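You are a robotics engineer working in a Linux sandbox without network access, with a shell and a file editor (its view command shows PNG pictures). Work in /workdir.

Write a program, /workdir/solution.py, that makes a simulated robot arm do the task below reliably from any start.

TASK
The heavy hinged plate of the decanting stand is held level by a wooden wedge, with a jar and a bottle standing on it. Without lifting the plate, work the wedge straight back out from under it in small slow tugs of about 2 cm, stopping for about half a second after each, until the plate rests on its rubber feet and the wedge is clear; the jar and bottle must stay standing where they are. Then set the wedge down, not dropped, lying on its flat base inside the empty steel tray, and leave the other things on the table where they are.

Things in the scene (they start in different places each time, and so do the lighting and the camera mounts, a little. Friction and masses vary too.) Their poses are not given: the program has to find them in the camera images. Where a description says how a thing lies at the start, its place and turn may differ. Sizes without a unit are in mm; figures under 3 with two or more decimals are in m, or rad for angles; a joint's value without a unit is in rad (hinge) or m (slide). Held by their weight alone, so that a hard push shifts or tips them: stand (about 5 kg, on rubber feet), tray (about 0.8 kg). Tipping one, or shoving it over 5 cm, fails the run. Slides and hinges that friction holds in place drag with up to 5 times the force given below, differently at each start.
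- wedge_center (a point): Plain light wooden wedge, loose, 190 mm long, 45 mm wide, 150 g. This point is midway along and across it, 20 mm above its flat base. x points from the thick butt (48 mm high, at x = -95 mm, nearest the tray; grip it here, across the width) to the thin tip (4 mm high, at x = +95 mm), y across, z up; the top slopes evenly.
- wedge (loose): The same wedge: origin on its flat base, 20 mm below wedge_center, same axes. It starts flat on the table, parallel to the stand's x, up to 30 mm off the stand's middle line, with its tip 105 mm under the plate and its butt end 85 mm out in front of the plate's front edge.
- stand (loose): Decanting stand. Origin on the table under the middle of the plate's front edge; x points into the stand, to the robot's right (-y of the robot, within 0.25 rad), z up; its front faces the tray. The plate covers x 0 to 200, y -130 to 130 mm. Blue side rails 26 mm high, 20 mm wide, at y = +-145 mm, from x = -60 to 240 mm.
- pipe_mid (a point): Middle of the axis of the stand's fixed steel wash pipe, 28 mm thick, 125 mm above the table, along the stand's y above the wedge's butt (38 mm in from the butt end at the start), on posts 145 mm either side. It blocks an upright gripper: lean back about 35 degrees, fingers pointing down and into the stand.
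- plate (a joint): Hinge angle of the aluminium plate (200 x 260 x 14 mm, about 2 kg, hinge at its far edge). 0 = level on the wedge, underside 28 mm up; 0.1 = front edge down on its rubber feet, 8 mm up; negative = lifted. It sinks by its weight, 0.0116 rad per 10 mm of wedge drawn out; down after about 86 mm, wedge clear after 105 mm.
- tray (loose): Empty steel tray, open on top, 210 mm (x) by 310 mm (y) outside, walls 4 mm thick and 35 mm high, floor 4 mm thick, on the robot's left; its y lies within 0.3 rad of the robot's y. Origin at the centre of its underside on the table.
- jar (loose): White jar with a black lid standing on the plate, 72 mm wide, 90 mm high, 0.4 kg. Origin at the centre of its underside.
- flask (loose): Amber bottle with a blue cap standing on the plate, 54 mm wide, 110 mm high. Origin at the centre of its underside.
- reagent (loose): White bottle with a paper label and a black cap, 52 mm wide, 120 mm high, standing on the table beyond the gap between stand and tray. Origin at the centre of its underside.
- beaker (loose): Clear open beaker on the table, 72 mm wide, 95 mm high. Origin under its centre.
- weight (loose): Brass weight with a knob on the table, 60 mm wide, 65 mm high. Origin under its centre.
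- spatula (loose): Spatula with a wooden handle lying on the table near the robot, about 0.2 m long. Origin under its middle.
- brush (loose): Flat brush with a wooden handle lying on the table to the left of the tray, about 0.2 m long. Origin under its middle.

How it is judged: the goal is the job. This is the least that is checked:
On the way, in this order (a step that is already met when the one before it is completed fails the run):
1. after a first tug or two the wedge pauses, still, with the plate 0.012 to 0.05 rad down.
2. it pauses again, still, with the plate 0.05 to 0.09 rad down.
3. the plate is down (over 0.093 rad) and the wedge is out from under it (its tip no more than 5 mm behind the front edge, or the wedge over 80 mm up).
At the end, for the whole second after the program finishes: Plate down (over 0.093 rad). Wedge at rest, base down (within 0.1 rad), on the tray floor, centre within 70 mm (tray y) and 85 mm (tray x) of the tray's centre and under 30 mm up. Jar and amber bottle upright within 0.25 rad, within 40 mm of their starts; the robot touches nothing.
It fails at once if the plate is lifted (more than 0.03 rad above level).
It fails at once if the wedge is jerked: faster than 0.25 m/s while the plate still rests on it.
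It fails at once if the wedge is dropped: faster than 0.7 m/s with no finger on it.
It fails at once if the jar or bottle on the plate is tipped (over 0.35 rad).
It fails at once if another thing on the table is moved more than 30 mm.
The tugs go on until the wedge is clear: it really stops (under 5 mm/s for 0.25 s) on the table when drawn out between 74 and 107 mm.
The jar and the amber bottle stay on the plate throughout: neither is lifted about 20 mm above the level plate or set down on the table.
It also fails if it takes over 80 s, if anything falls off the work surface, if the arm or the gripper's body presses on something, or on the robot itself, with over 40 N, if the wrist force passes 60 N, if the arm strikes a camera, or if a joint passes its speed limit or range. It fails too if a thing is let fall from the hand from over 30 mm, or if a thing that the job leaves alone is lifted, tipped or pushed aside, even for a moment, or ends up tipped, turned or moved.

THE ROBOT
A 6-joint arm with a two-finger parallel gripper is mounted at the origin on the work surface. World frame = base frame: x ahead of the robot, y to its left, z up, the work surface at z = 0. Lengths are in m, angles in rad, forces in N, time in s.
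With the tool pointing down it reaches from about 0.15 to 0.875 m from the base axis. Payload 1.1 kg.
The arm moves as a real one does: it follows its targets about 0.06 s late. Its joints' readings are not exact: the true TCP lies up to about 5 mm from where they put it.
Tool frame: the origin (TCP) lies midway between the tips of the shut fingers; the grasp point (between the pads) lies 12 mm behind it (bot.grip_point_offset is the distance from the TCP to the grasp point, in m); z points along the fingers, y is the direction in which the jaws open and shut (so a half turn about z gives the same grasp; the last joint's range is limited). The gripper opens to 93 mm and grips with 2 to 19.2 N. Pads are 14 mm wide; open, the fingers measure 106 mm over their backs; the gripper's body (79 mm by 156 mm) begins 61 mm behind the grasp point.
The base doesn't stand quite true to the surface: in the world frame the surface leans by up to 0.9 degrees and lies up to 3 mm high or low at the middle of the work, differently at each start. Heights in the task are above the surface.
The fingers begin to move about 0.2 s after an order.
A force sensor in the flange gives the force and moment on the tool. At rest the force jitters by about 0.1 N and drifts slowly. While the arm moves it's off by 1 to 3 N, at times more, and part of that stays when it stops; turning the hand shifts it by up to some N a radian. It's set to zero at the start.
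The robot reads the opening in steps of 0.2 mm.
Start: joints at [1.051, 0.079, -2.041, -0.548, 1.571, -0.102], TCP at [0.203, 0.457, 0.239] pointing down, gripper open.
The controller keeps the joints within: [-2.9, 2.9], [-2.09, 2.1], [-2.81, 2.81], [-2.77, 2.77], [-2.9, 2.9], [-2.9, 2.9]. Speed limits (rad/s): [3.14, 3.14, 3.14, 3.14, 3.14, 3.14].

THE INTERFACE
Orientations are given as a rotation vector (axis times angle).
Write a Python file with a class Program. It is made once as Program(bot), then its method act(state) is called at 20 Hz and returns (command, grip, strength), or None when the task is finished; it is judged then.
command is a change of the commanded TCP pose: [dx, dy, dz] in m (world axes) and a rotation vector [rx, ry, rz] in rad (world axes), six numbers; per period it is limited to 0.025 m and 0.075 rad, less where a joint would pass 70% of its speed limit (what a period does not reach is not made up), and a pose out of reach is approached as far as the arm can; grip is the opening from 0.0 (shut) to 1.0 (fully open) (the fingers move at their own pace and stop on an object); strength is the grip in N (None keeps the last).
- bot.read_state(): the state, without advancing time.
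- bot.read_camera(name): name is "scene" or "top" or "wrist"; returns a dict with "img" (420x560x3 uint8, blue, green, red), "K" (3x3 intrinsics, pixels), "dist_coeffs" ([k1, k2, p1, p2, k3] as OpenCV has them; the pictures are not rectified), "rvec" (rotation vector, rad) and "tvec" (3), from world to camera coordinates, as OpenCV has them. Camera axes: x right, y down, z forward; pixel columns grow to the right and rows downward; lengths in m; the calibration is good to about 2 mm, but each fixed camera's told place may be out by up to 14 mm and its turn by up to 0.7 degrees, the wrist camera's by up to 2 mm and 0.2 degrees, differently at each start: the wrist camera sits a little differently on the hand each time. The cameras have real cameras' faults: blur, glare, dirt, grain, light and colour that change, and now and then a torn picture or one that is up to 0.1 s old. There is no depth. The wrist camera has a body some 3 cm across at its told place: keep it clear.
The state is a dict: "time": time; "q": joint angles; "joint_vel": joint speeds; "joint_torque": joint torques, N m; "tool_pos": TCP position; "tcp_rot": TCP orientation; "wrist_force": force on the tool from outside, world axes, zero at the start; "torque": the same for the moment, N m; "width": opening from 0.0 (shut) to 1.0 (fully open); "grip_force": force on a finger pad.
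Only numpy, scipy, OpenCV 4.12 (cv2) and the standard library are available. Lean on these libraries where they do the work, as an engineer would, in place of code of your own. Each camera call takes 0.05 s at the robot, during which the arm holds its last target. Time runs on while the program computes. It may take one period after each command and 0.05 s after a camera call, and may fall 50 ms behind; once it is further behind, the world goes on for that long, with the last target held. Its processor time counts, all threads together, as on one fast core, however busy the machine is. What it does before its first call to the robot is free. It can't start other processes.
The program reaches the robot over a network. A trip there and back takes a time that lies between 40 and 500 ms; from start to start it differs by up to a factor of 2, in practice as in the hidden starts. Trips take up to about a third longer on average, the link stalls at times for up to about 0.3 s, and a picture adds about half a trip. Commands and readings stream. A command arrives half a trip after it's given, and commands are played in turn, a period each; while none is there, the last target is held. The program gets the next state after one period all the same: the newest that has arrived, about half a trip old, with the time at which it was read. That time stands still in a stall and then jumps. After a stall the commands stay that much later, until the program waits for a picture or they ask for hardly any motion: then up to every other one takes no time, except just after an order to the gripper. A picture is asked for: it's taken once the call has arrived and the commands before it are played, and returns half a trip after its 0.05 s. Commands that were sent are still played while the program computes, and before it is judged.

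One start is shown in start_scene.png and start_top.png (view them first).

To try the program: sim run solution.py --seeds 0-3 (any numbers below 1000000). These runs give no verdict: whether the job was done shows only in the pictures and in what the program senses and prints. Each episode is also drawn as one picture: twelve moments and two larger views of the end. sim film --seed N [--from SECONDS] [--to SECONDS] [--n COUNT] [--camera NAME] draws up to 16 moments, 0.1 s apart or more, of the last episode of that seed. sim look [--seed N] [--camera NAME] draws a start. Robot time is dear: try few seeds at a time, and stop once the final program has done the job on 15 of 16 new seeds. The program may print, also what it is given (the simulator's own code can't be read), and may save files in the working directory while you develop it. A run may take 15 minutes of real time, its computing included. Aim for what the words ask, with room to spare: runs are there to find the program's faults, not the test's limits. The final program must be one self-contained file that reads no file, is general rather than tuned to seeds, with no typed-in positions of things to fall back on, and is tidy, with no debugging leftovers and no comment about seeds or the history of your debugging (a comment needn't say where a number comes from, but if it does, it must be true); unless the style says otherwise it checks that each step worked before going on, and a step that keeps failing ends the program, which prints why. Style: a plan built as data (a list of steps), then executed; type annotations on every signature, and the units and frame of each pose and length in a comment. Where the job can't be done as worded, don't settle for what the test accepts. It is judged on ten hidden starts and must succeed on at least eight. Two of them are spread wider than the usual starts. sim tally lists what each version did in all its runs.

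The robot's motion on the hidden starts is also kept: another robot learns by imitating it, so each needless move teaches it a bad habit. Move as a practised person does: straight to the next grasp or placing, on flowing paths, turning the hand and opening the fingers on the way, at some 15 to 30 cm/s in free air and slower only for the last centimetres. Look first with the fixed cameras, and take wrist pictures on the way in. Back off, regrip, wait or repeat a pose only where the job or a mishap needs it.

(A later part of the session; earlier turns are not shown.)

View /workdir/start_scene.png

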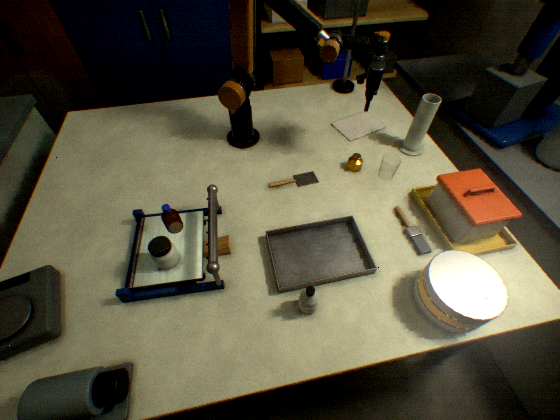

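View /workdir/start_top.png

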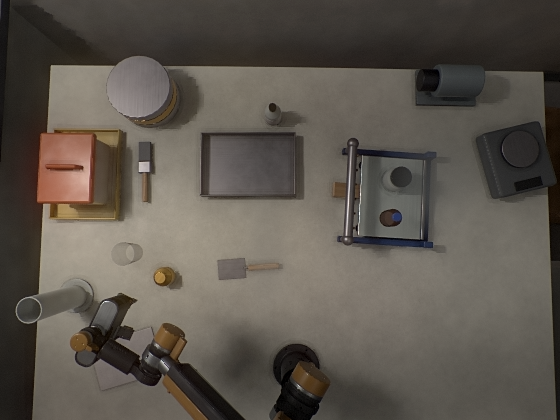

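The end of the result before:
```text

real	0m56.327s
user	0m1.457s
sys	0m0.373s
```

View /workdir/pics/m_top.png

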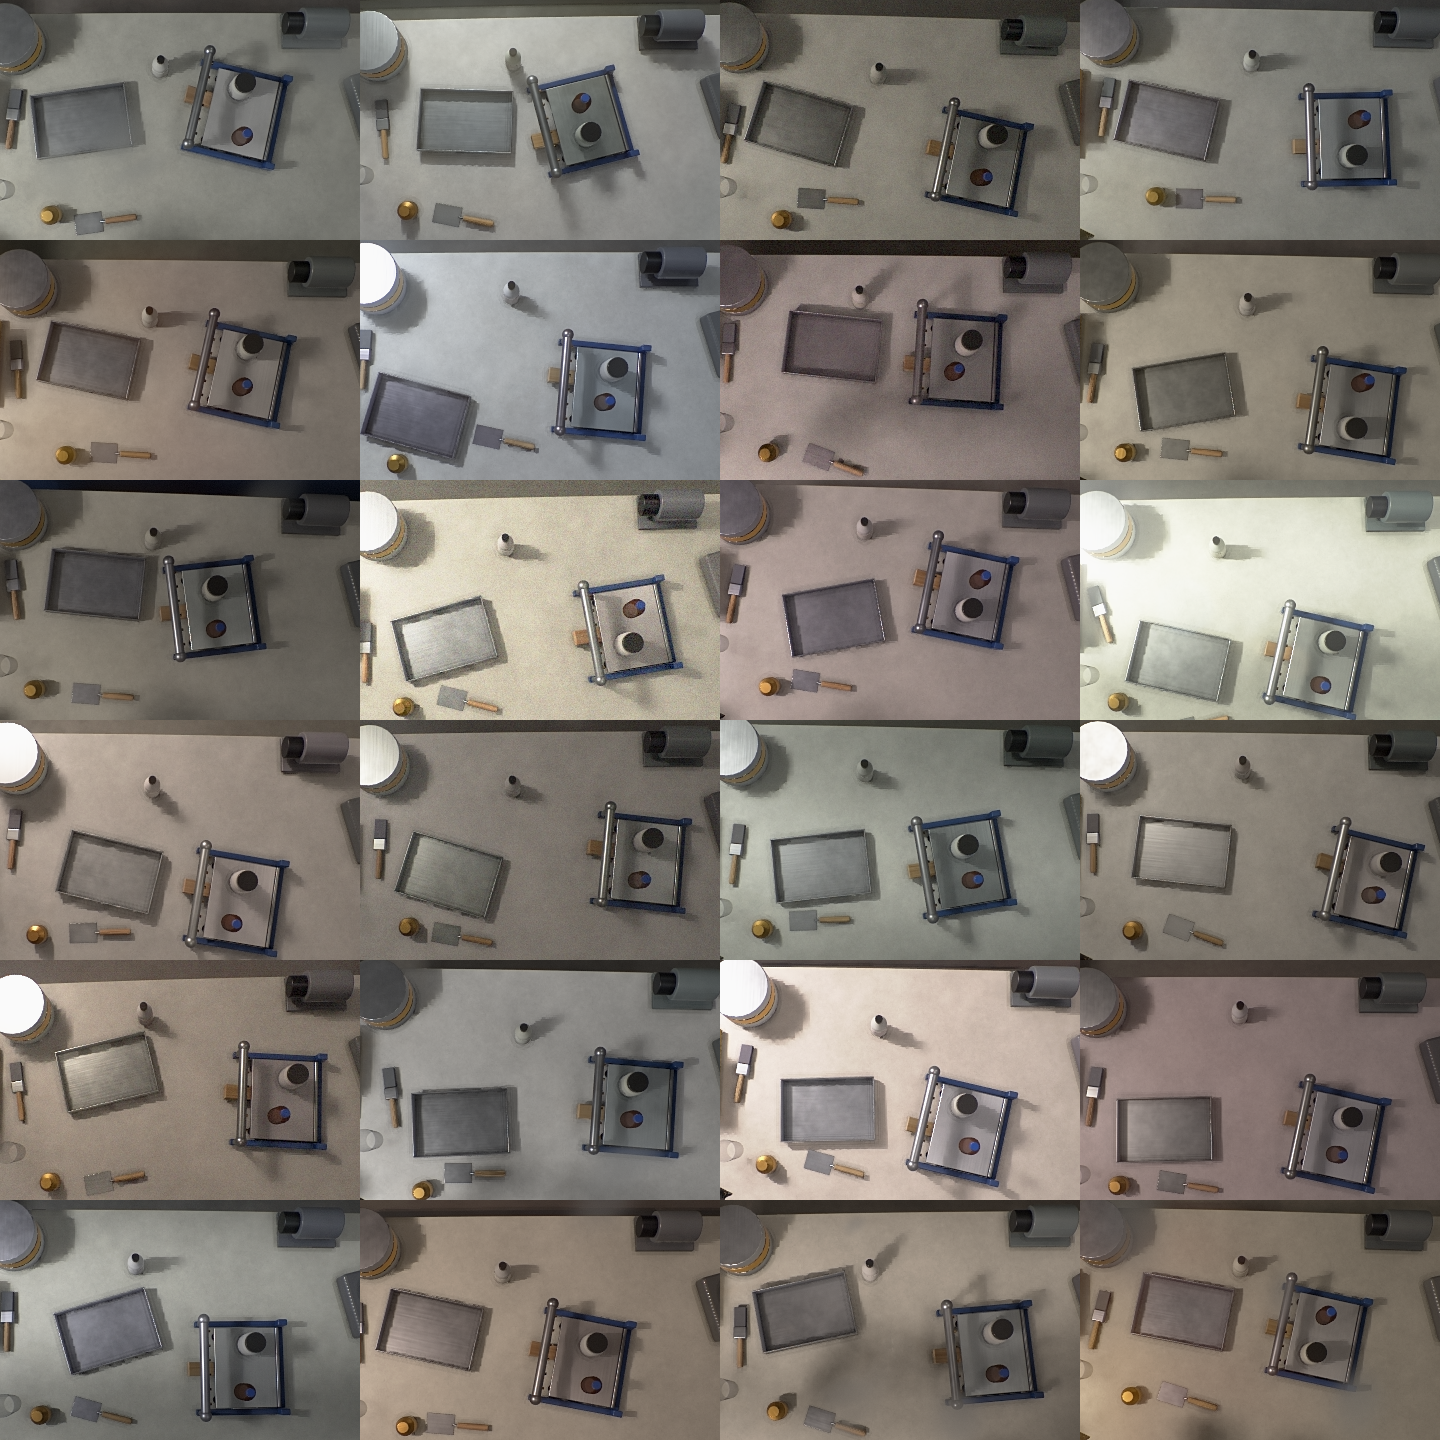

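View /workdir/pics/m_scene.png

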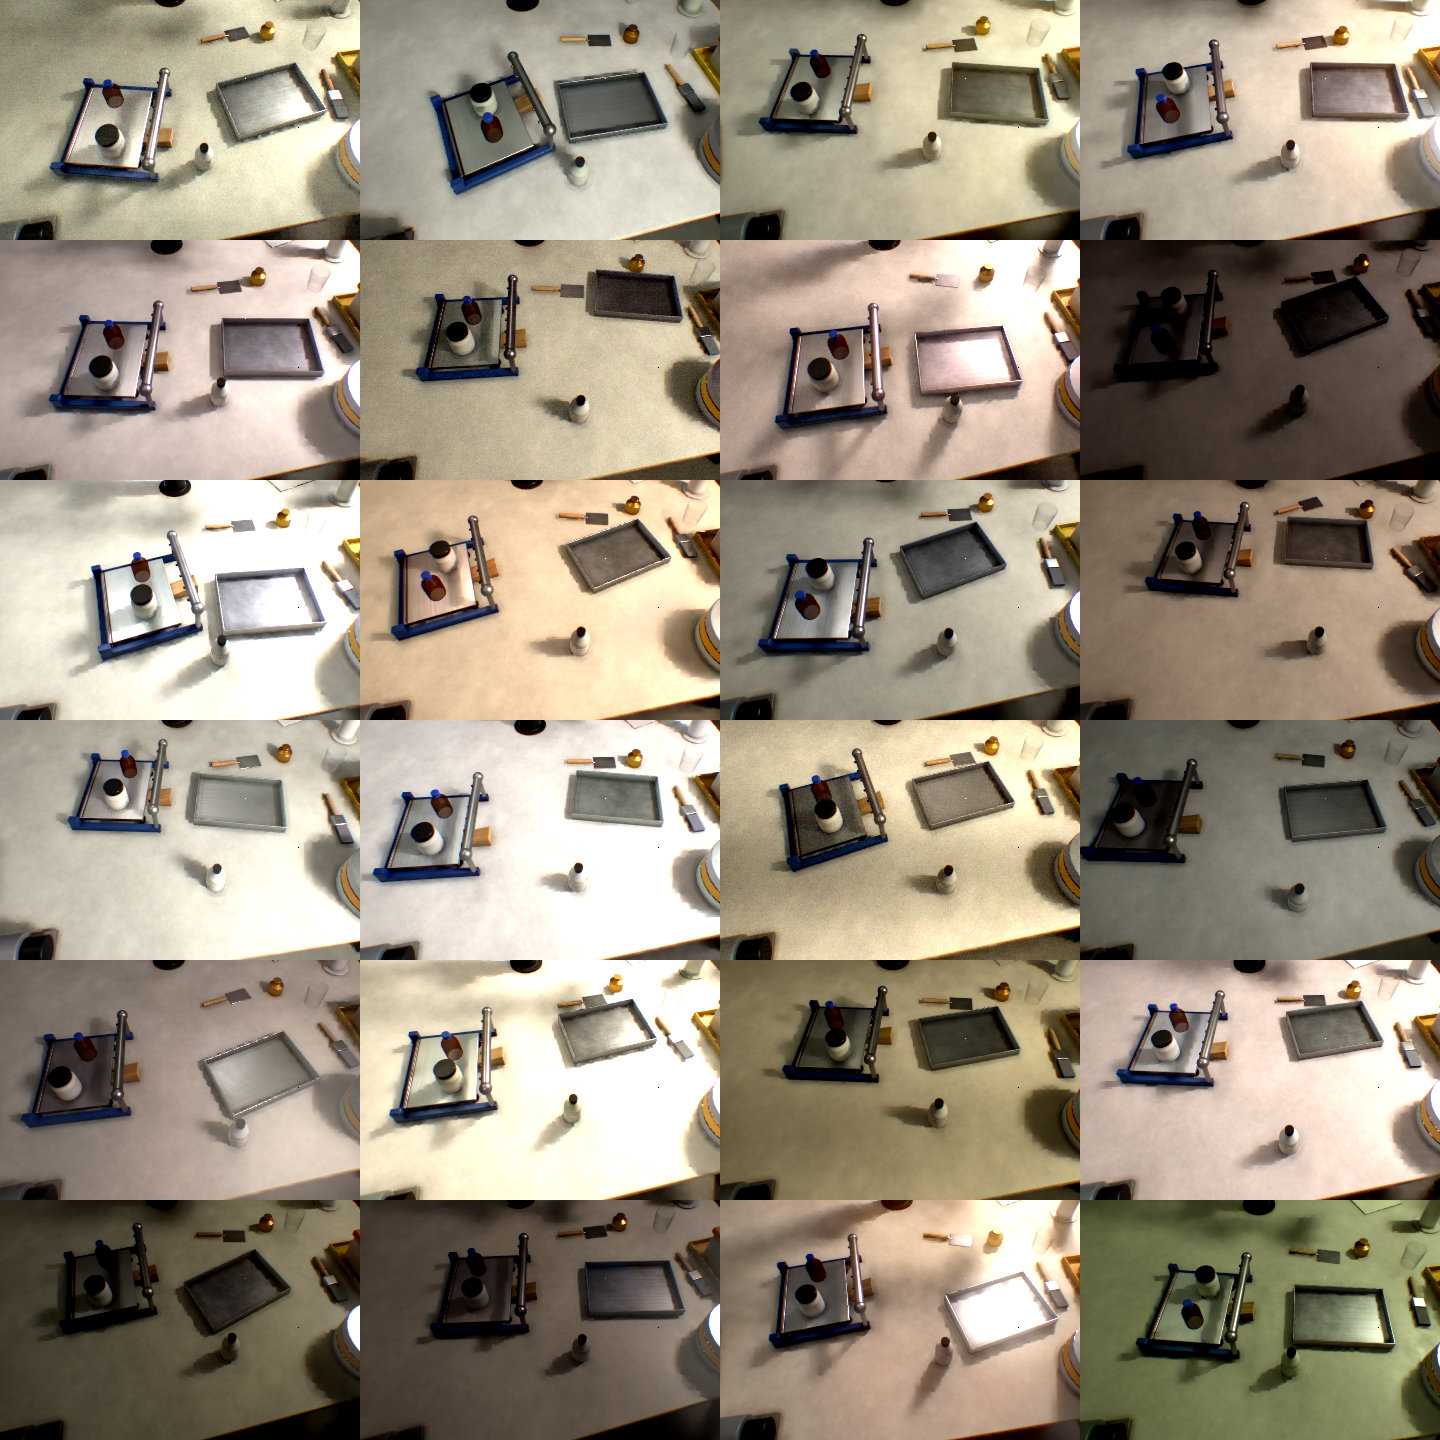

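```bash
cd /workdir; (for s in $(seq 24 199); do f=$(sim look --seed $s --camera top | awk '{print $2}'); mv $f looks/top_$s.png; done)
cat > dev/p0.py <<'E'
import pickle,cv2,numpy as np,glob
from scipy.spatial.transform import Rotation as R
d=pickle.load(open(glob.glob('data/start_0*')[0],'rb'))
CAM={n:d[n][0] for n in ('top','scene')}
def proj(c,P): return cv2.projectPoints(np.ascontiguousarray(P.reshape(-1,3),float),c['rvec'],c['tvec'],c['K'],c['dist_coeffs'])[0].reshape(P.shape[:-1]+(2,))
def ortho(c,img,z,x0,x1,y0,y1,r):
    X,Y=np.meshgrid(np.arange(x0,x1,r),np.arange(y0,y1,r),indexing='ij')
    uv=proj(c,np.dstack([X,Y,np.full_like(X,z)])).astype('f4')
    return cv2.remap(img,uv,None,cv2.INTER_CUBIC)
if __name__=='__main__':
    o=[]
    for s in (1,6,8,12,3,9):
        im=cv2.imread(f'looks/top_{s}.png')
        a=ortho(CAM['top'],im,0.03,0.3,0.75,-0.5,0.4,0.001)[::-1,::-1]
        o.append(np.clip(a*(150/np.median(a,axis=(0,1))),0,255).astype('u1'))
    cv2.imwrite('pics/z.png',np.vstack([np.hstack(o[i*2:i*2+2]) for i in range(3)]))
E
python3 dev/p0.py
```

View /workdir/pics/z.png

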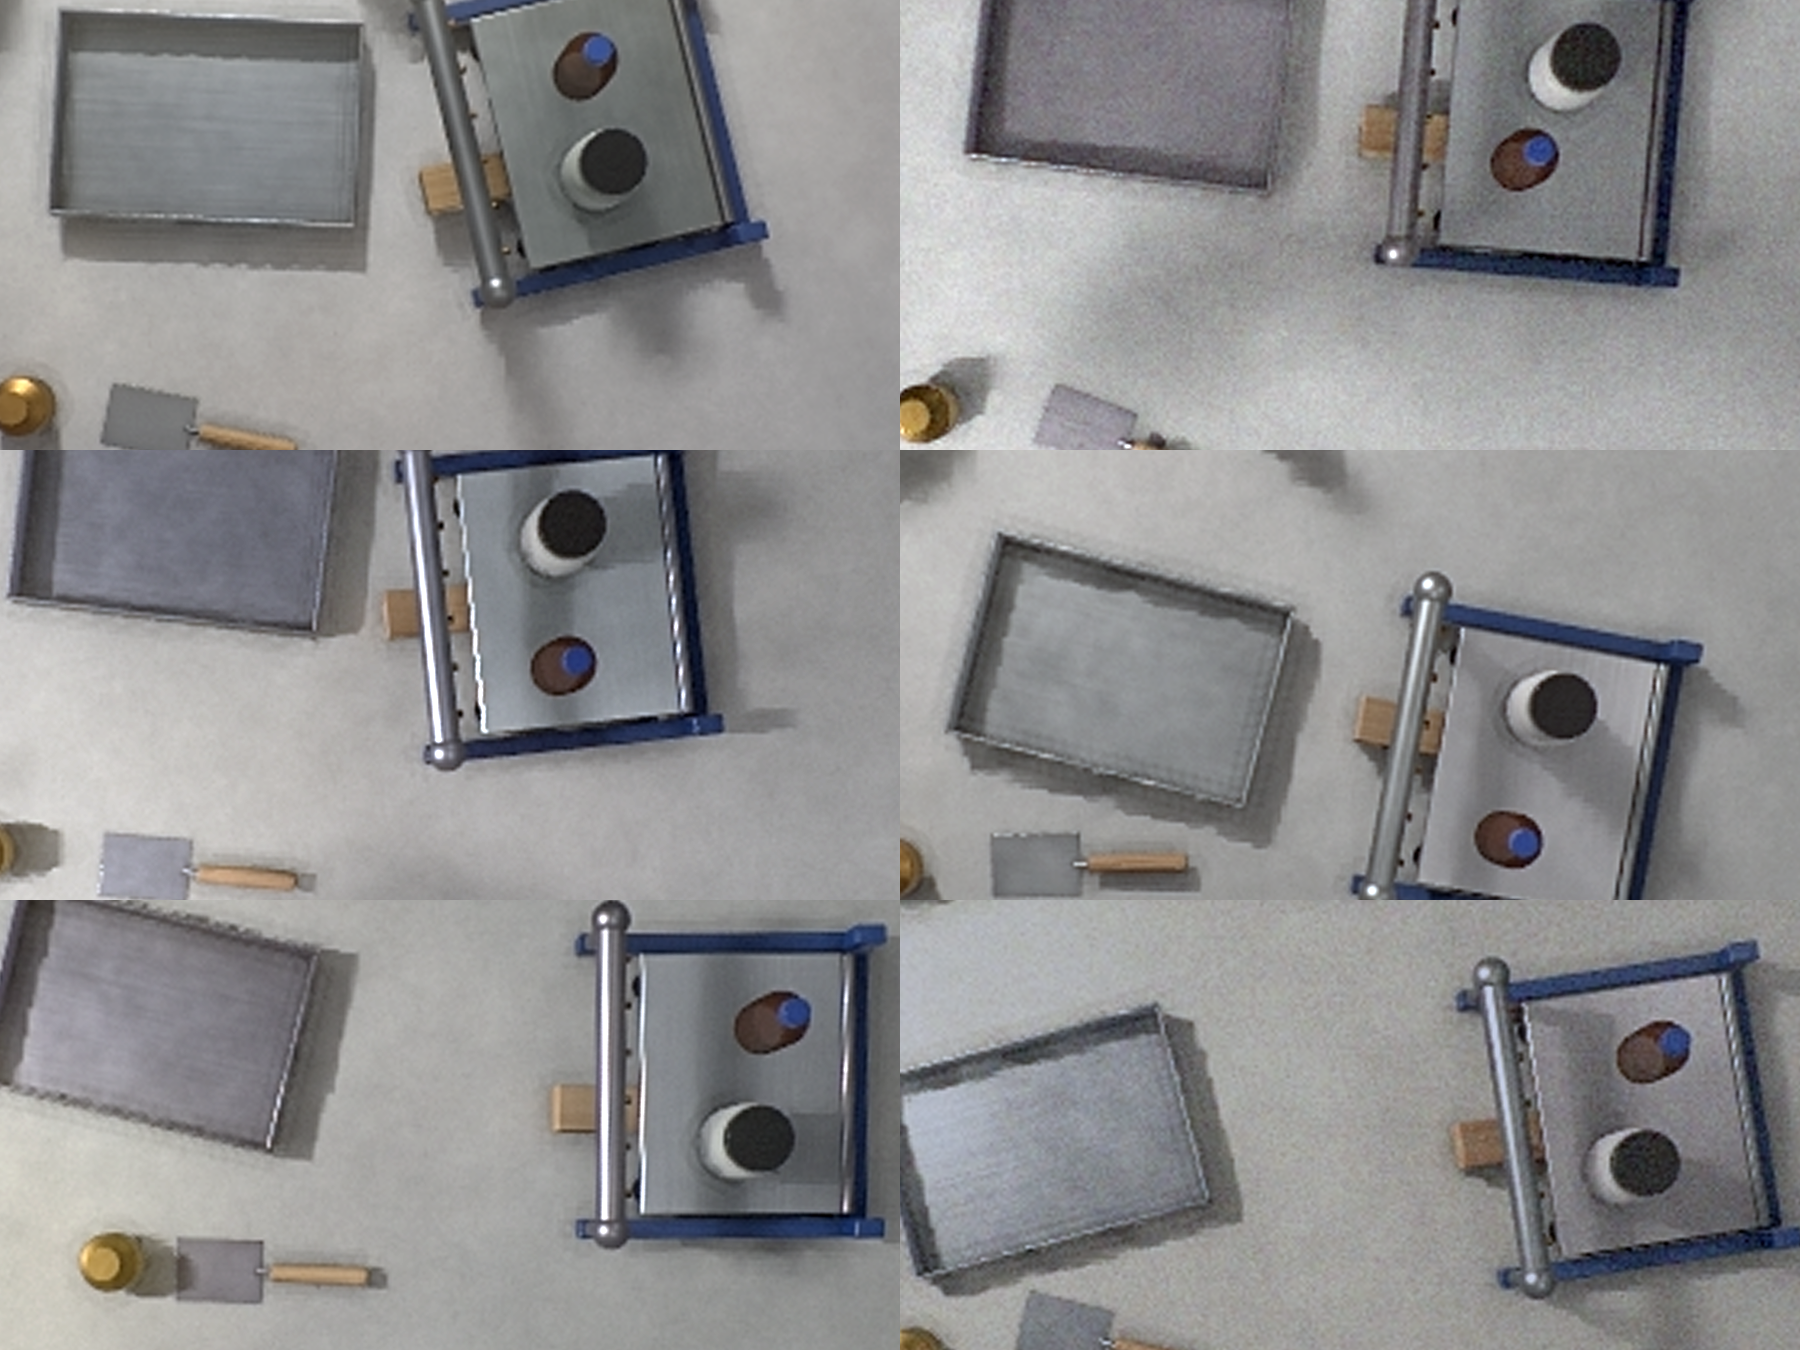

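```bash
cd /workdir; (for s in $(seq 24 79); do f=$(sim look --seed $s --camera scene | awk '{print $2}'); mv $f looks/scene_$s.png; done)
cat > dev/p1.py <<'E'
import sys; sys.path.insert(0,'dev')
from p0 import *
o=[]
for s in (1,6,9,11,12,18,22,13):
    im=cv2.imread(f'looks/top_{s}.png')
    a=ortho(CAM['top'],im,0.035,0.3,0.85,-0.5,0.5,0.002)[::-1,::-1].astype('f4')
    l=np.log(cv2.GaussianBlur(a,(0,0),1.5)+8); ch=l[...,0]-l[...,1]*.7-l[...,2]*.3; ch-=np.median(ch)
    g=np.log(a.mean(2)+8); th=g-cv2.morphologyEx(g,cv2.MORPH_OPEN,np.ones((5,5)))
    f=lambda x:np.dstack([np.clip(x,0,255).astype('u1')]*3)
    o.append(np.hstack([np.clip(a*(150/np.median(a,axis=(0,1))),0,255).astype('u1'),f(100+ch*1000),f(th*1000)]))
cv2.imwrite('pics/z.png',np.vstack(o))
E
python3 dev/p1.py
```

View /workdir/pics/z.png

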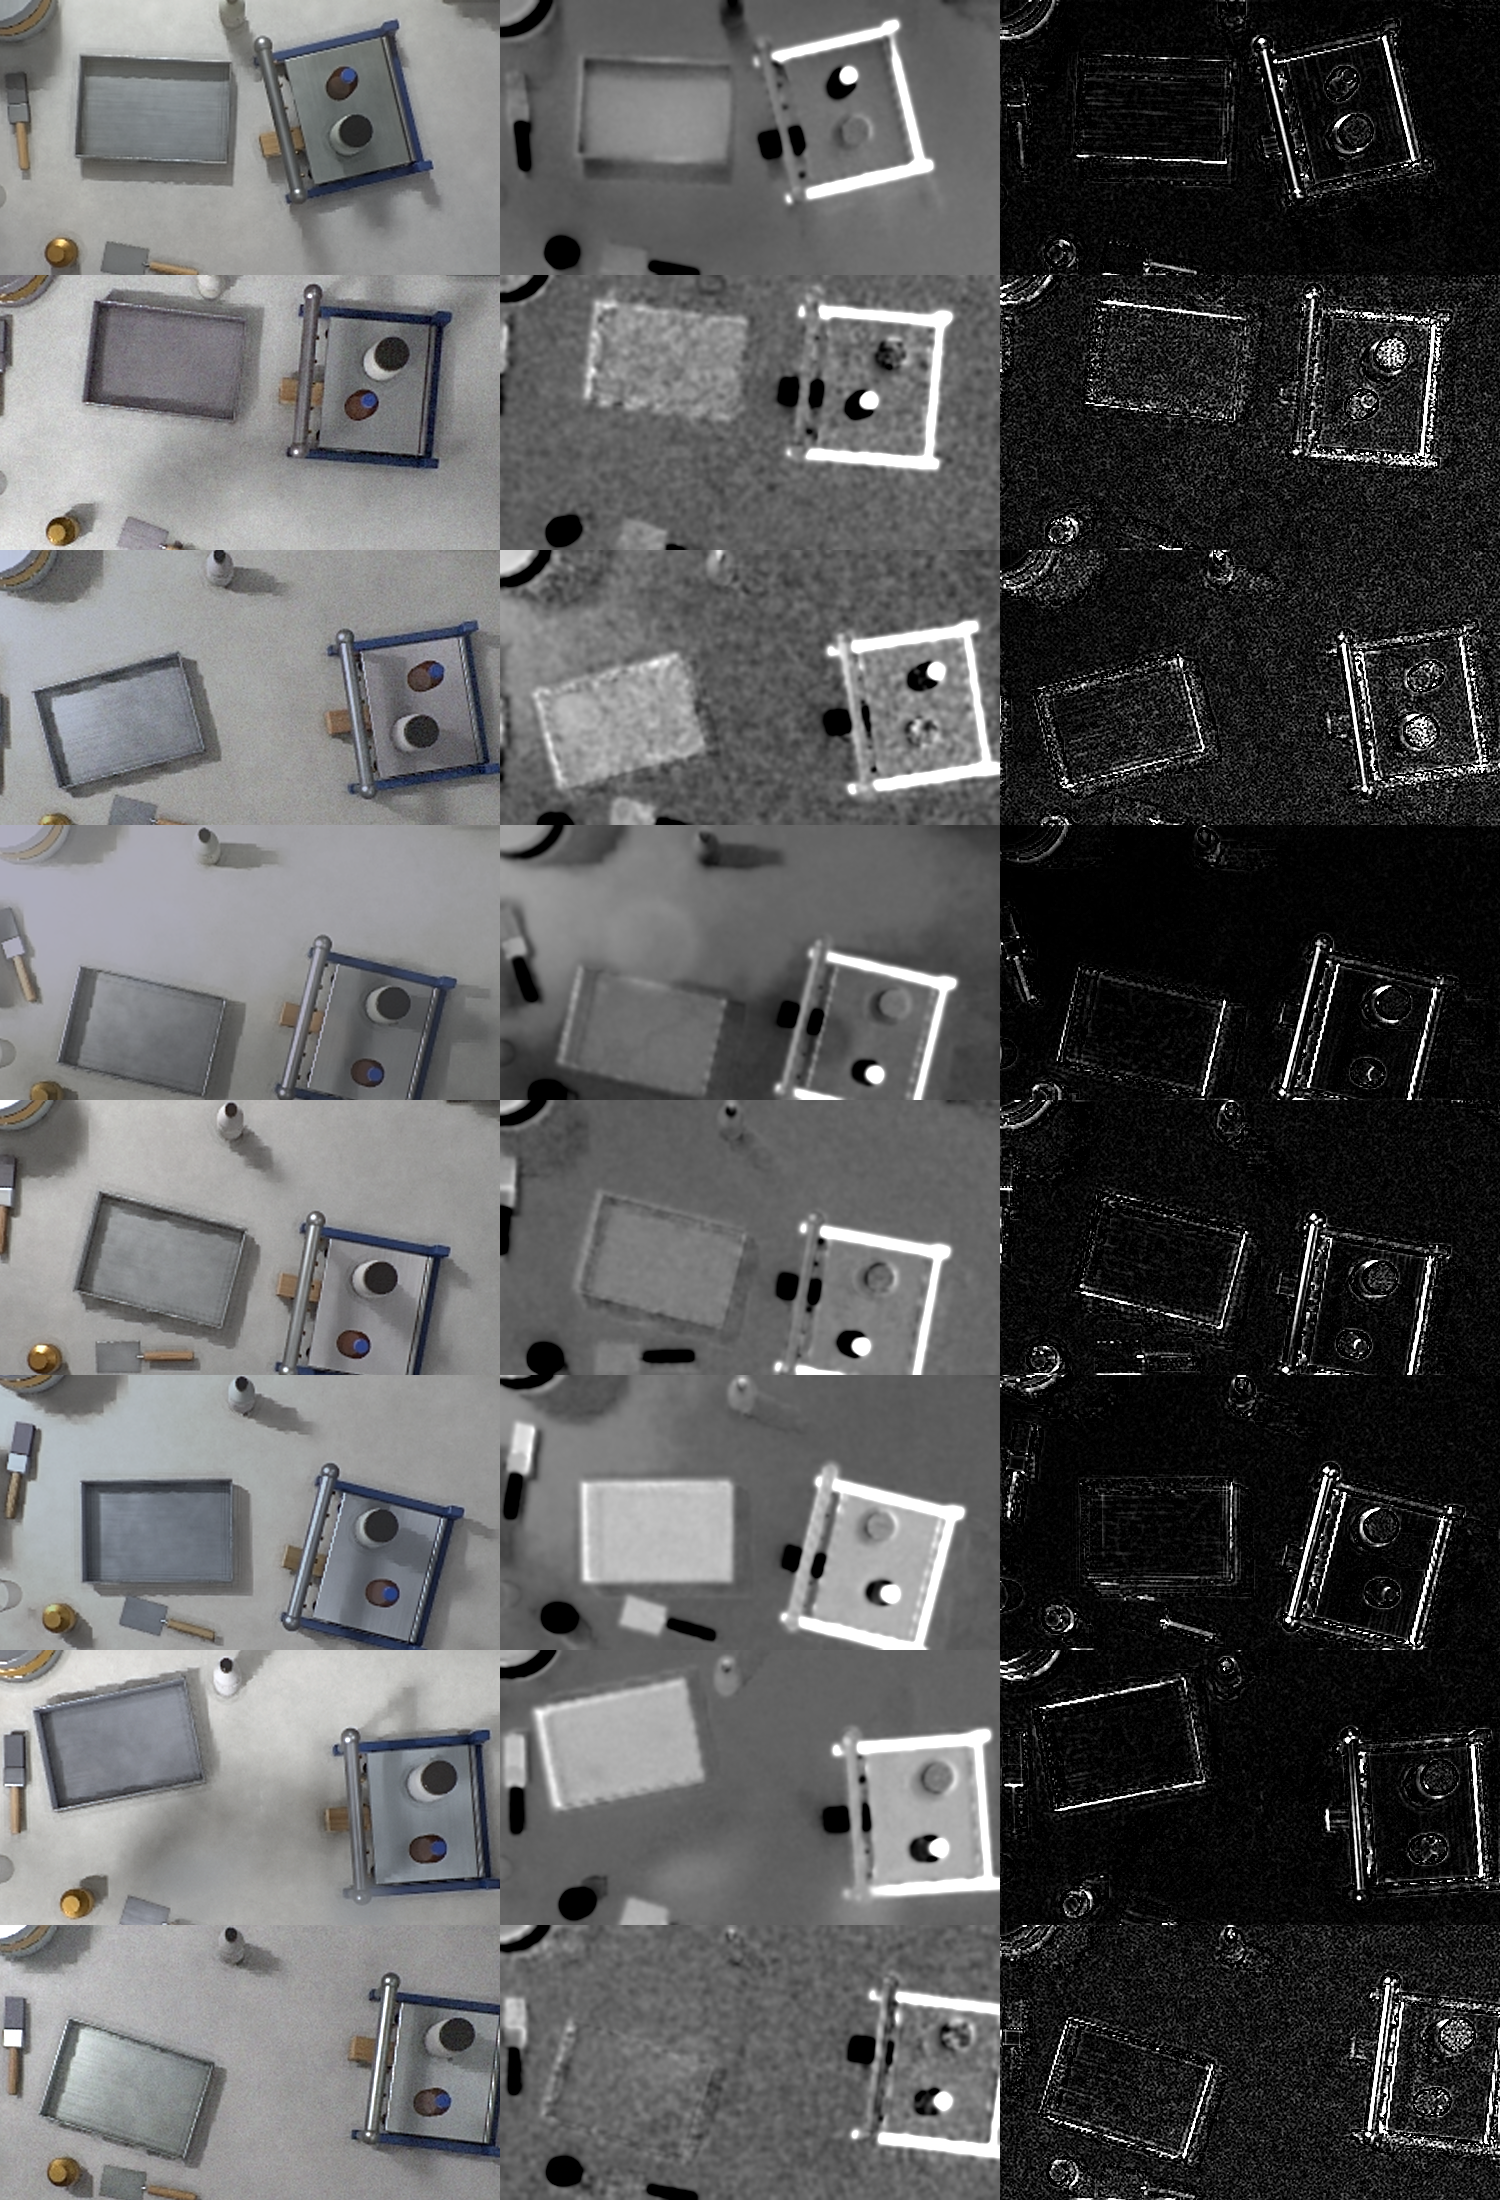

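```bash
cd /workdir; cat > dev/vis.py <<'E'
from __future__ import annotations
from dataclasses import dataclass
import cv2, numpy as np
from scipy.optimize import least_squares
from scipy.ndimage import map_coordinates
from scipy.spatial.transform import Rotation
Array=np.ndarray
@dataclass(frozen=True)
class Frame:
    origin: Array
    yaw: float
    @property
    def rot(self): return Rotation.from_euler('z',self.yaw)
    def to_world(self,p): return np.asarray(p,float)@self.rot.as_matrix().T+self.origin
    def to_local(self,p): return (np.asarray(p,float)-self.origin)@self.rot.as_matrix()
class Picture:
    def __init__(s,shot):
        s.shot=shot
        s.R=Rotation.from_rotvec(shot['rvec']).as_matrix()
        l=np.log(shot['img'].astype('f4')+8)
        s.grey=l.mean(2)
        b=l[...,0]-.5*l[...,1]-.5*l[...,2]
        s.blue=b-np.median(b[100:320:4,140:420:4])
    def project(s,P):
        c=np.asarray(P)@s.R.T+s.shot['tvec']
        x,y=c[...,0]/c[...,2],c[...,1]/c[...,2]
        k1,k2,p1,p2,k3=s.shot['dist_coeffs']; r=x*x+y*y; f=1+r*(k1+r*(k2+r*k3));K=s.shot['K']
        return np.stack([K[0,0]*(x*f+2*p1*x*y+p2*(r+2*x*x))+K[0,2],K[1,1]*(y*f+p1*(r+2*y*y)+2*p2*x*y)+K[1,2]],-1)
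    def plan(s,ch,fr,half,cell):
        X,Y=np.meshgrid(*(np.arange(-round(h/cell),round(h/cell)+1)*cell for h in half),indexing='ij')
        uv=s.project(fr.to_world(np.dstack([X,Y,0*X]))).astype('f4')
        return cv2.remap(ch,uv,None,cv2.INTER_LINEAR,borderMode=cv2.BORDER_REPLICATE)
def search(pic,chan,score,centre,half,yaws,cell):
    best=(-np.inf,None)
    for yaw in yaws:
        fr=Frame(centre,yaw); m=score(pic.plan(chan,fr,half,cell),cell)
        ij=np.array(np.unravel_index(m.argmax(),m.shape))
        if m.max()>best[0]: best=(float(m.max()),Frame(fr.to_world([*((ij-(np.array(m.shape)-1)/2)*cell),0]),yaw))
    return best
def stand_score(v,cell):
    x,y=np.meshgrid(*(np.arange(-round(h/cell),round(h/cell)+1)*cell for h in (.17,.175)),indexing='ij'); x=x+.09
    soft=lambda d:np.clip(d/cell+.5,0,1)
    t=np.maximum(soft(.01-abs(abs(y)-.145))*soft(.15-abs(x-.09))*np.where(x<-.01,.4,1),soft(.01-abs(x-.215))*soft(.145-abs(y)))
    return cv2.matchTemplate(v,t.astype('f4'),cv2.TM_CCOEFF_NORMED)
def find_stand(pic):
    ch=np.clip(pic.blue,0.1,.6)
    q,f=search(pic,ch,stand_score,np.array([.55,-.28,.026]),(.45,.45),-np.pi/2+np.arange(-.45,.46,.06),.006)
    q,f=search(pic,ch,stand_score,f.origin,(.184,.19),f.yaw+np.arange(-.05,.051,.01),.002)
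    return q,Frame(f.to_world([-.09,0,-.026]),f.yaw)
def tray_score(v,cell):
    nx,ny=round(.103/cell),round(.153/cell)
    out=0
    for ax,(n,m) in enumerate(((nx,ny),(ny,nx))):
        a=v if ax==0 else v.transpose(1,0,2)
        a=cv2.blur(np.ascontiguousarray(a),(m-1|1,1))
        k=max(1,round(.003/cell))
        g=a[...,0]; up,dn=np.roll(g,k,0),np.roll(g,-k,0)
        e=abs(up-dn)*.5+abs(2*g-up-dn)
        c=np.roll(a[...,1],2*k,0)-np.roll(a[...,1],-2*k,0)
        lo=np.sqrt(np.minimum(e,.3)+np.clip(-c,0,.1)*2)[:-2*n]; hi=np.sqrt(np.minimum(e,.3)+np.clip(c,0,.1)*2)[2*n:]
        s=lo+hi; h=m//2
        s=s[:,m-h:-m-h]+s[:,m+h:s.shape[1]-m+h]
        out=out+(s if ax==0 else s.T)
    return out/8
def find_tray(pic):
    ch=np.dstack([pic.grey,pic.blue])
    q,f=search(pic,ch,tray_score,np.array([.55,.25,.035]),(.36,.38),np.arange(-.48,.49,.03),.003)
    q,f=search(pic,ch,tray_score,f.origin,(.118,.168),f.yaw+np.arange(-.03,.031,.01),.0015)
    return q,Frame(f.to_world([0,0,-.035]),f.yaw)
def find_wedge(pic,st):
    cell=.001
    fr=Frame(st.to_world([-.07,0,.044]),st.yaw)
    v=np.clip(-pic.plan(pic.blue,fr,(.012,.085),cell),0,.5).mean(0)
    y=np.arange(-35,36); t=np.where(abs(y)<=22,1/45,-1/26)
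    m=np.correlate(v,t,'valid'); 
    return m.max(),Frame(st.to_world([.01,(m.argmax()-(len(m)-1)/2)*cell,0]),st.yaw)
E
cat > dev/t1.py <<'E'
import sys,time; sys.path.insert(0,'dev')
from vis import *; from p0 import CAM
import pickle
cam=sys.argv[1];N=int(sys.argv[2])
o=[];res=[]
def rect(x0,x1,y0,y1,z): return [[x0,y0,z],[x1,y0,z],[x1,y1,z],[x0,y1,z]]
for s in range(N):
    im=cv2.imread(f'looks/{cam}_{s}.png'); t=time.process_time()
    p=Picture({**CAM[cam],'img':im}); qs,st=find_stand(p); qt,tr=find_tray(p); qw,w=find_wedge(p,st); t=time.process_time()-t
    res.append((qs,qt,qw,t,*st.origin[:2],st.yaw,*tr.origin[:2],tr.yaw,*w.origin[:2]))
    im=np.clip(im*(150/np.median(im[100:300,140:420],axis=(0,1))),0,255).astype('u1')
    for f,r in ((st,rect(-.06,.24,-.155,.155,.026)),(tr,rect(-.105,.105,-.155,.155,.035)),(w,rect(-.095,-.01,-.0225,.0225,.044))):
        for u in p.project(f.to_world(r)): cv2.circle(im,tuple(np.round(u*16).astype(int)),24,(0,0,255),-1,cv2.LINE_AA,4)
    im=(im[100:300,130:460] if cam=='top' else im[150:350,90:420]).copy(); cv2.putText(im,f'{s} {qs:.2f} {qt:.2f} {qw:.2f}',(2,12),0,.4,(0,255,255)); o.append(im)
res=np.array(res);np.save(f'data/res_{cam}.npy',res);np.set_printoptions(precision=3,suppress=True,linewidth=150)
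print(np.percentile(res,[0,2,50,98,100],axis=0))
for k in range(N//40): cv2.imwrite(f'pics/d_{cam}{k}.png',np.vstack([np.hstack(o[k*40+i*5:k*40+i*5+5]) for i in range(8)]))
E
OMP_NUM_THREADS=1 python3 dev/t1.py top 200;OMP_NUM_THREADS=1 python3 dev/t1.py scene 80
```

View /workdir/pics/d_top0.png

```text
[[ 0.636  0.546  0.01   0.182  0.413 -0.375 -1.841  0.43   0.099 -0.33   0.403 -0.384]
 [ 0.683  0.553  0.111  0.192  0.431 -0.359 -1.831  0.444  0.13  -0.3    0.419 -0.365]
 [ 0.795  0.618  0.244  0.225  0.533 -0.196 -1.586  0.57   0.229 -0.035  0.532 -0.205]
 [ 0.85   0.692  0.328  0.263  0.665 -0.092 -1.331  0.696  0.325  0.29   0.662 -0.103]
 [ 0.868  0.707  0.347  0.317  0.68  -0.059 -1.321  0.71   0.365  0.3    0.701 -0.066]]
[[ 0.344  0.454  0.002  0.181  0.387 -0.356 -1.861  0.337 -0.022 -0.34   0.402 -0.36 ]
 [ 0.368  0.519  0.003  0.188  0.42  -0.328 -1.835  0.408  0.16  -0.308  0.429 -0.343]
 [ 0.56   0.636  0.145  0.205  0.51  -0.19  -1.606  0.546  0.247 -0.01   0.519 -0.202]
 [ 0.701  0.704  0.235  0.251  0.655 -0.032 -1.331  0.674  0.334  0.33   0.68  -0.048]
 [ 0.71   0.707  0.261  0.294  0.779  0.013 -1.311  0.684  0.367  0.34   0.799  0.008]]
```

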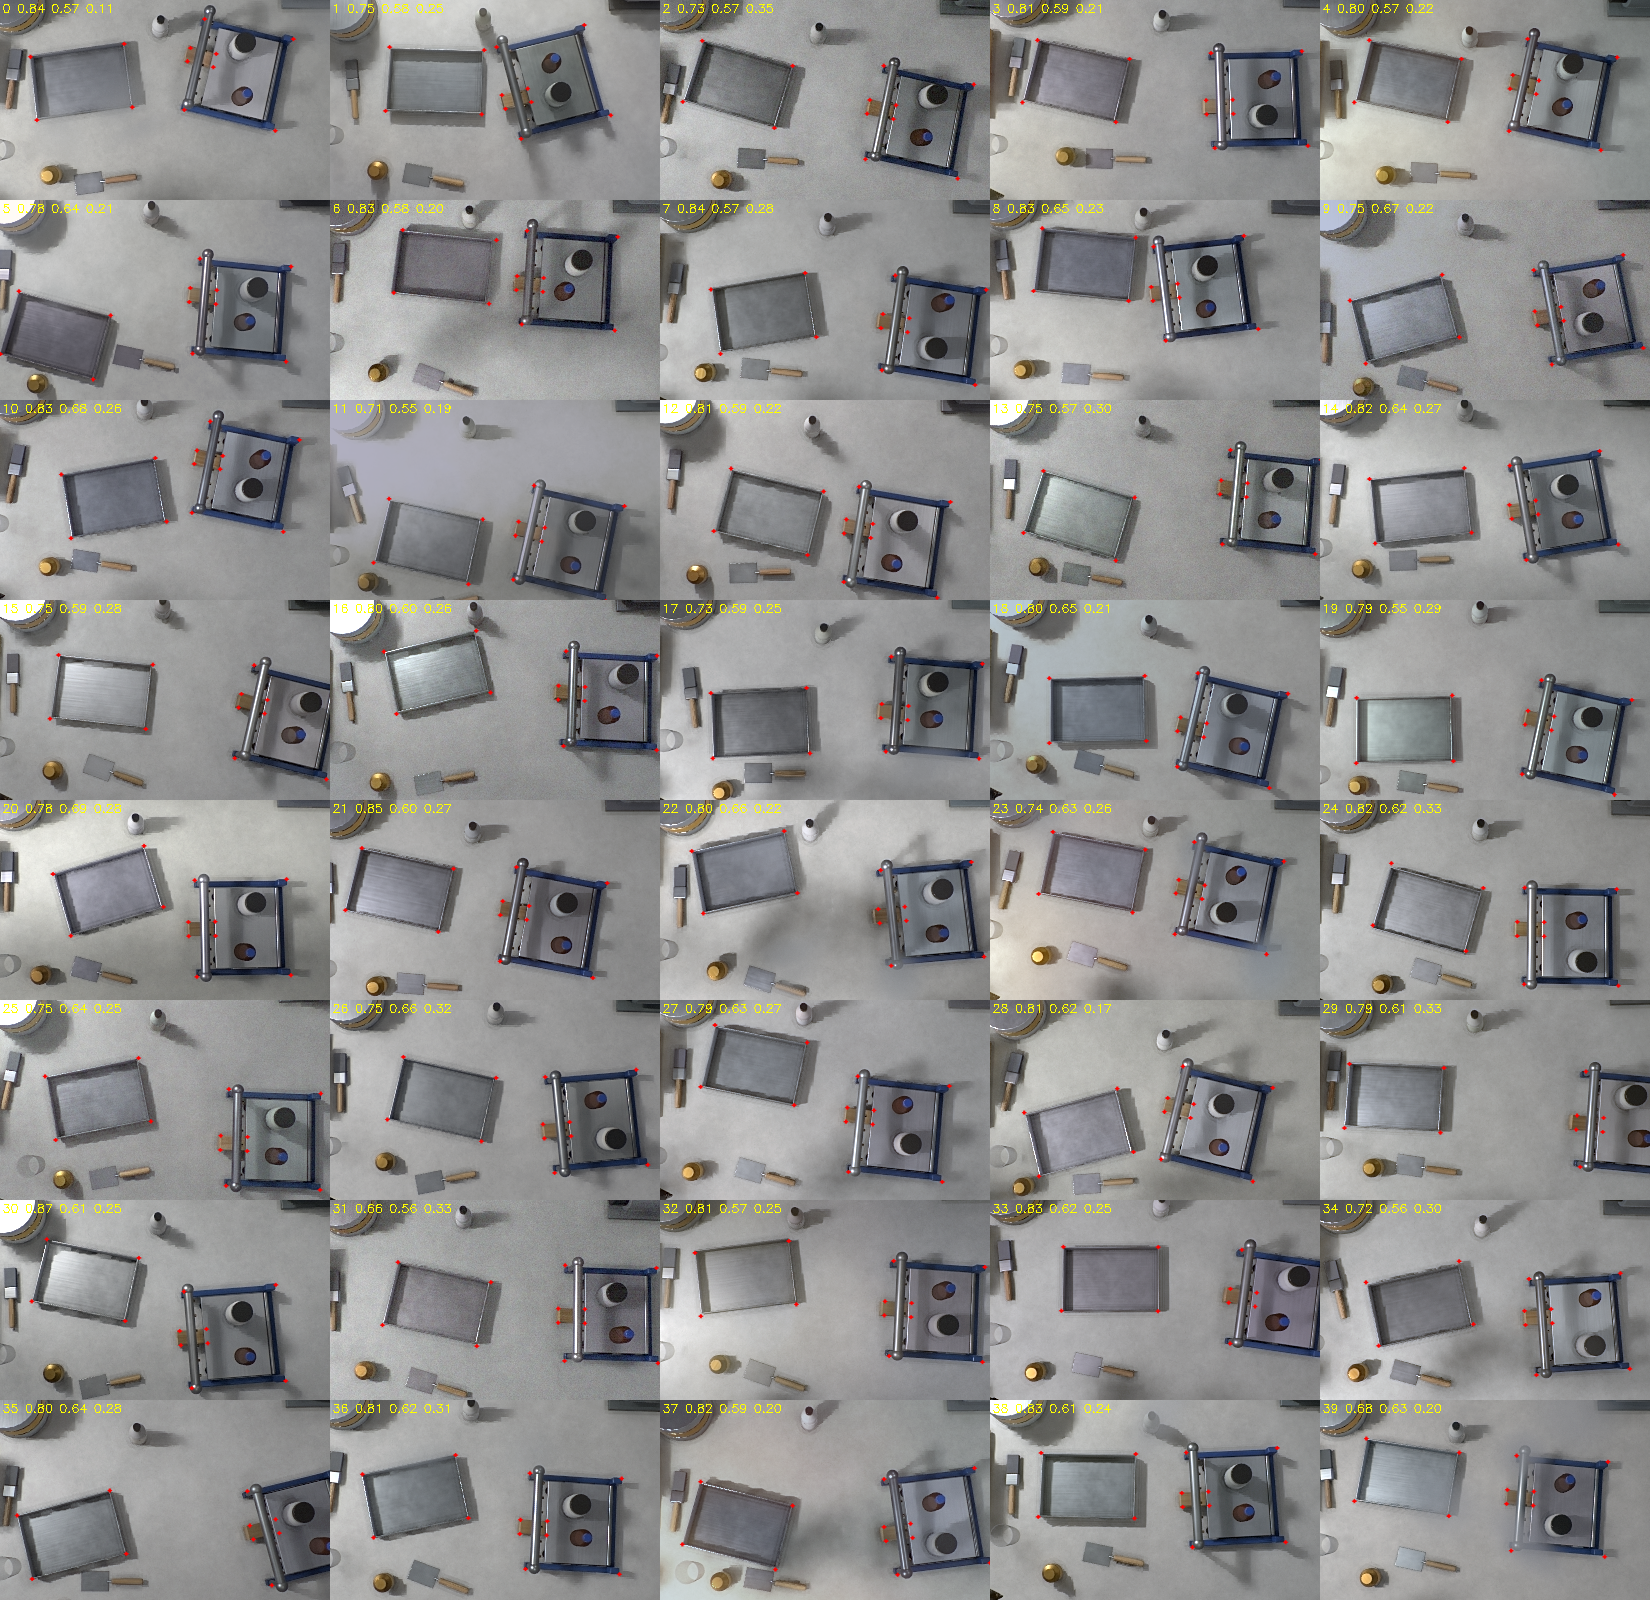

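```bash
cd /workdir; cat > dev/t2.py <<'E'
import sys; sys.path.insert(0,'dev')
from vis import *
r=np.load('data/res_top.npy')
def run(w,tr,hw):
    u=np.linspace(-1,1,211);P=np.vstack([np.c_[u*.105,0*u+s*.155,0*u] for s in(-1,1)]+[np.c_[0*u+s*.105,u*.155,0*u] for s in (-1,1)])
    L=w.to_local(tr.to_world(P)); m=abs(L[:,1])<hw
    return ((-.095-L[m,0]).min() if m.any() else 1), L[:,1].min(),L[:,1].max()
G=[]
for s,x in enumerate(r):
    w=Frame(np.r_[x[10:12],0],x[6]);tr=Frame(np.r_[x[7:9],0],x[9]);g,a,b=run(w,tr,.04);G.append(g)
    if g<.13: print(s,f'gap {g*1e3:.0f} lateral {a*1e3:.0f} {b*1e3:.0f} rel yaw {tr.yaw-w.yaw-np.pi/2:.2f}', tr.to_local(w.to_world([-.095,0,0])).round(3))
G=np.array(G);print([(t,(G<t).mean()) for t in (.05,.06,.07,.08,.09,.1,.11,.12,.13)])
E
python3 dev/t2.py
```

```text
1 gap 60 lateral -20 270 rel yaw -0.29 [-0.063 -0.223  0.   ]
6 gap 79 lateral -71 154 rel yaw -0.05 [-0.03  -0.235  0.   ]
8 gap 66 lateral -12 263 rel yaw -0.23 [-0.075 -0.228  0.   ]
10 gap 122 lateral -337 -27 rel yaw 0.38 [ 0.083 -0.283  0.   ]
11 gap 112 lateral -208 5 rel yaw 0.01 [ 0.099 -0.267  0.   ]
12 gap 91 lateral -109 125 rel yaw -0.08 [ 0.012 -0.249  0.   ]
14 gap 129 lateral -45 181 rel yaw -0.05 [-0.054 -0.286  0.   ]
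18 gap 98 lateral -151 129 rel yaw 0.25 [-0.055 -0.26   0.   ]
23 gap 124 lateral -118 99 rel yaw 0.02 [ 0.004 -0.279  0.   ]
47 gap 111 lateral -128 188 rel yaw 0.41 [-0.145 -0.258  0.   ]
50 gap 116 lateral -82 186 rel yaw -0.20 [ 0.003 -0.277  0.   ]
51 gap 29 lateral -149 137 rel yaw 0.27 [-0.047 -0.193  0.   ]
55 gap 45 lateral -215 97 rel yaw 0.39 [-0.024 -0.212  0.   ]
57 gap 47 lateral -125 145 rel yaw 0.21 [-0.054 -0.209  0.   ]
58 gap 87 lateral -154 83 rel yaw -0.09 [ 0.057 -0.246  0.   ]
62 gap 100 lateral -166 133 rel yaw 0.33 [-0.072 -0.262  0.   ]
69 gap 108 lateral -179 78 rel yaw -0.16 [ 0.094 -0.266  0.   ]
70 gap 92 lateral -33 305 rel yaw -0.53 [-0.009 -0.254  0.   ]
72 gap 120 lateral -204 33 rel yaw -0.09 [ 0.111 -0.275  0.   ]
73 gap 102 lateral -107 216 rel yaw -0.45 [ 0.067 -0.264  0.   ]
78 gap 79 lateral -73 212 rel yaw -0.27 [-0.005 -0.242  0.   ]
84 gap 123 lateral -135 162 rel yaw -0.32 [ 0.08  -0.284  0.   ]
86 gap 99 lateral -138 119 rel yaw -0.16 [ 0.051 -0.259  0.   ]
88 gap 65 lateral 22 292 rel yaw -0.21 [-0.112 -0.227  0.   ]
89 gap 104 lateral -105 192 rel yaw 0.32 [-0.131 -0.256  0.   ]
91 gap 89 lateral -127 172 rel yaw 0.33 [-0.109 -0.248  0.   ]
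95 gap 102 lateral -151 124 rel yaw 0.23 [-0.047 -0.263  0.   ]
96 gap 119 lateral -98 189 rel yaw 0.28 [-0.126 -0.273  0.   ]
97 gap 102 lateral -75 260 rel yaw -0.51 [ 0.041 -0.263  0.   ]
99 gap 124 lateral -29 241 rel yaw -0.21 [-0.048 -0.285  0.   ]
102 gap 105 lateral -64 184 rel yaw 0.13 [-0.095 -0.263  0.   ]
105 gap 31 lateral -60 153 rel yaw 0.01 [-0.048 -0.186  0.   ]
106 gap 67 lateral -121 141 rel yaw -0.18 [ 0.031 -0.228  0.   ]
108 gap 91 lateral -222 73 rel yaw 0.31 [-0.003 -0.254  0.   ]
115 gap 94 lateral -87 185 rel yaw -0.22 [ 0.007 -0.255  0.   ]
119 gap 99 lateral -220 25 rel yaw -0.12 [ 0.128 -0.252  0.   ]
122 gap 78 lateral -168 78 rel yaw -0.12 [ 0.074 -0.237  0.   ]
125 gap 99 lateral -297 13 rel yaw 0.38 [ 0.049 -0.262  0.   ]
134 gap 112 lateral -99 129 rel yaw -0.06 [ 0.001 -0.269  0.   ]
139 gap 87 lateral -143 85 rel yaw 0.06 [ 0.015 -0.244  0.   ]
147 gap 83 lateral -99 138 rel yaw 0.09 [-0.042 -0.241  0.   ]
148 gap 110 lateral -101 182 rel yaw -0.26 [ 0.03  -0.272  0.   ]
151 gap 108 lateral -104 150 rel yaw 0.15 [-0.064 -0.268  0.   ]
159 gap 82 lateral -174 128 rel yaw 0.34 [-0.062 -0.245  0.   ]
192 gap 127 lateral -113 172 rel yaw 0.27 [-0.109 -0.286  0.   ]
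197 gap 97 lateral -111 188 rel yaw -0.33 [ 0.048 -0.259  0.   ]
[(0.05, np.float64(0.02)), (0.06, np.float64(0.025)), (0.07, np.float64(0.04)), (0.08, np.float64(0.055)), (0.09, np.float64(0.08)), (0.1, np.float64(0.13)), (0.11, np.float64(0.165)), (0.12, np.float64(0.195)), (0.13, np.float64(0.23))]
```

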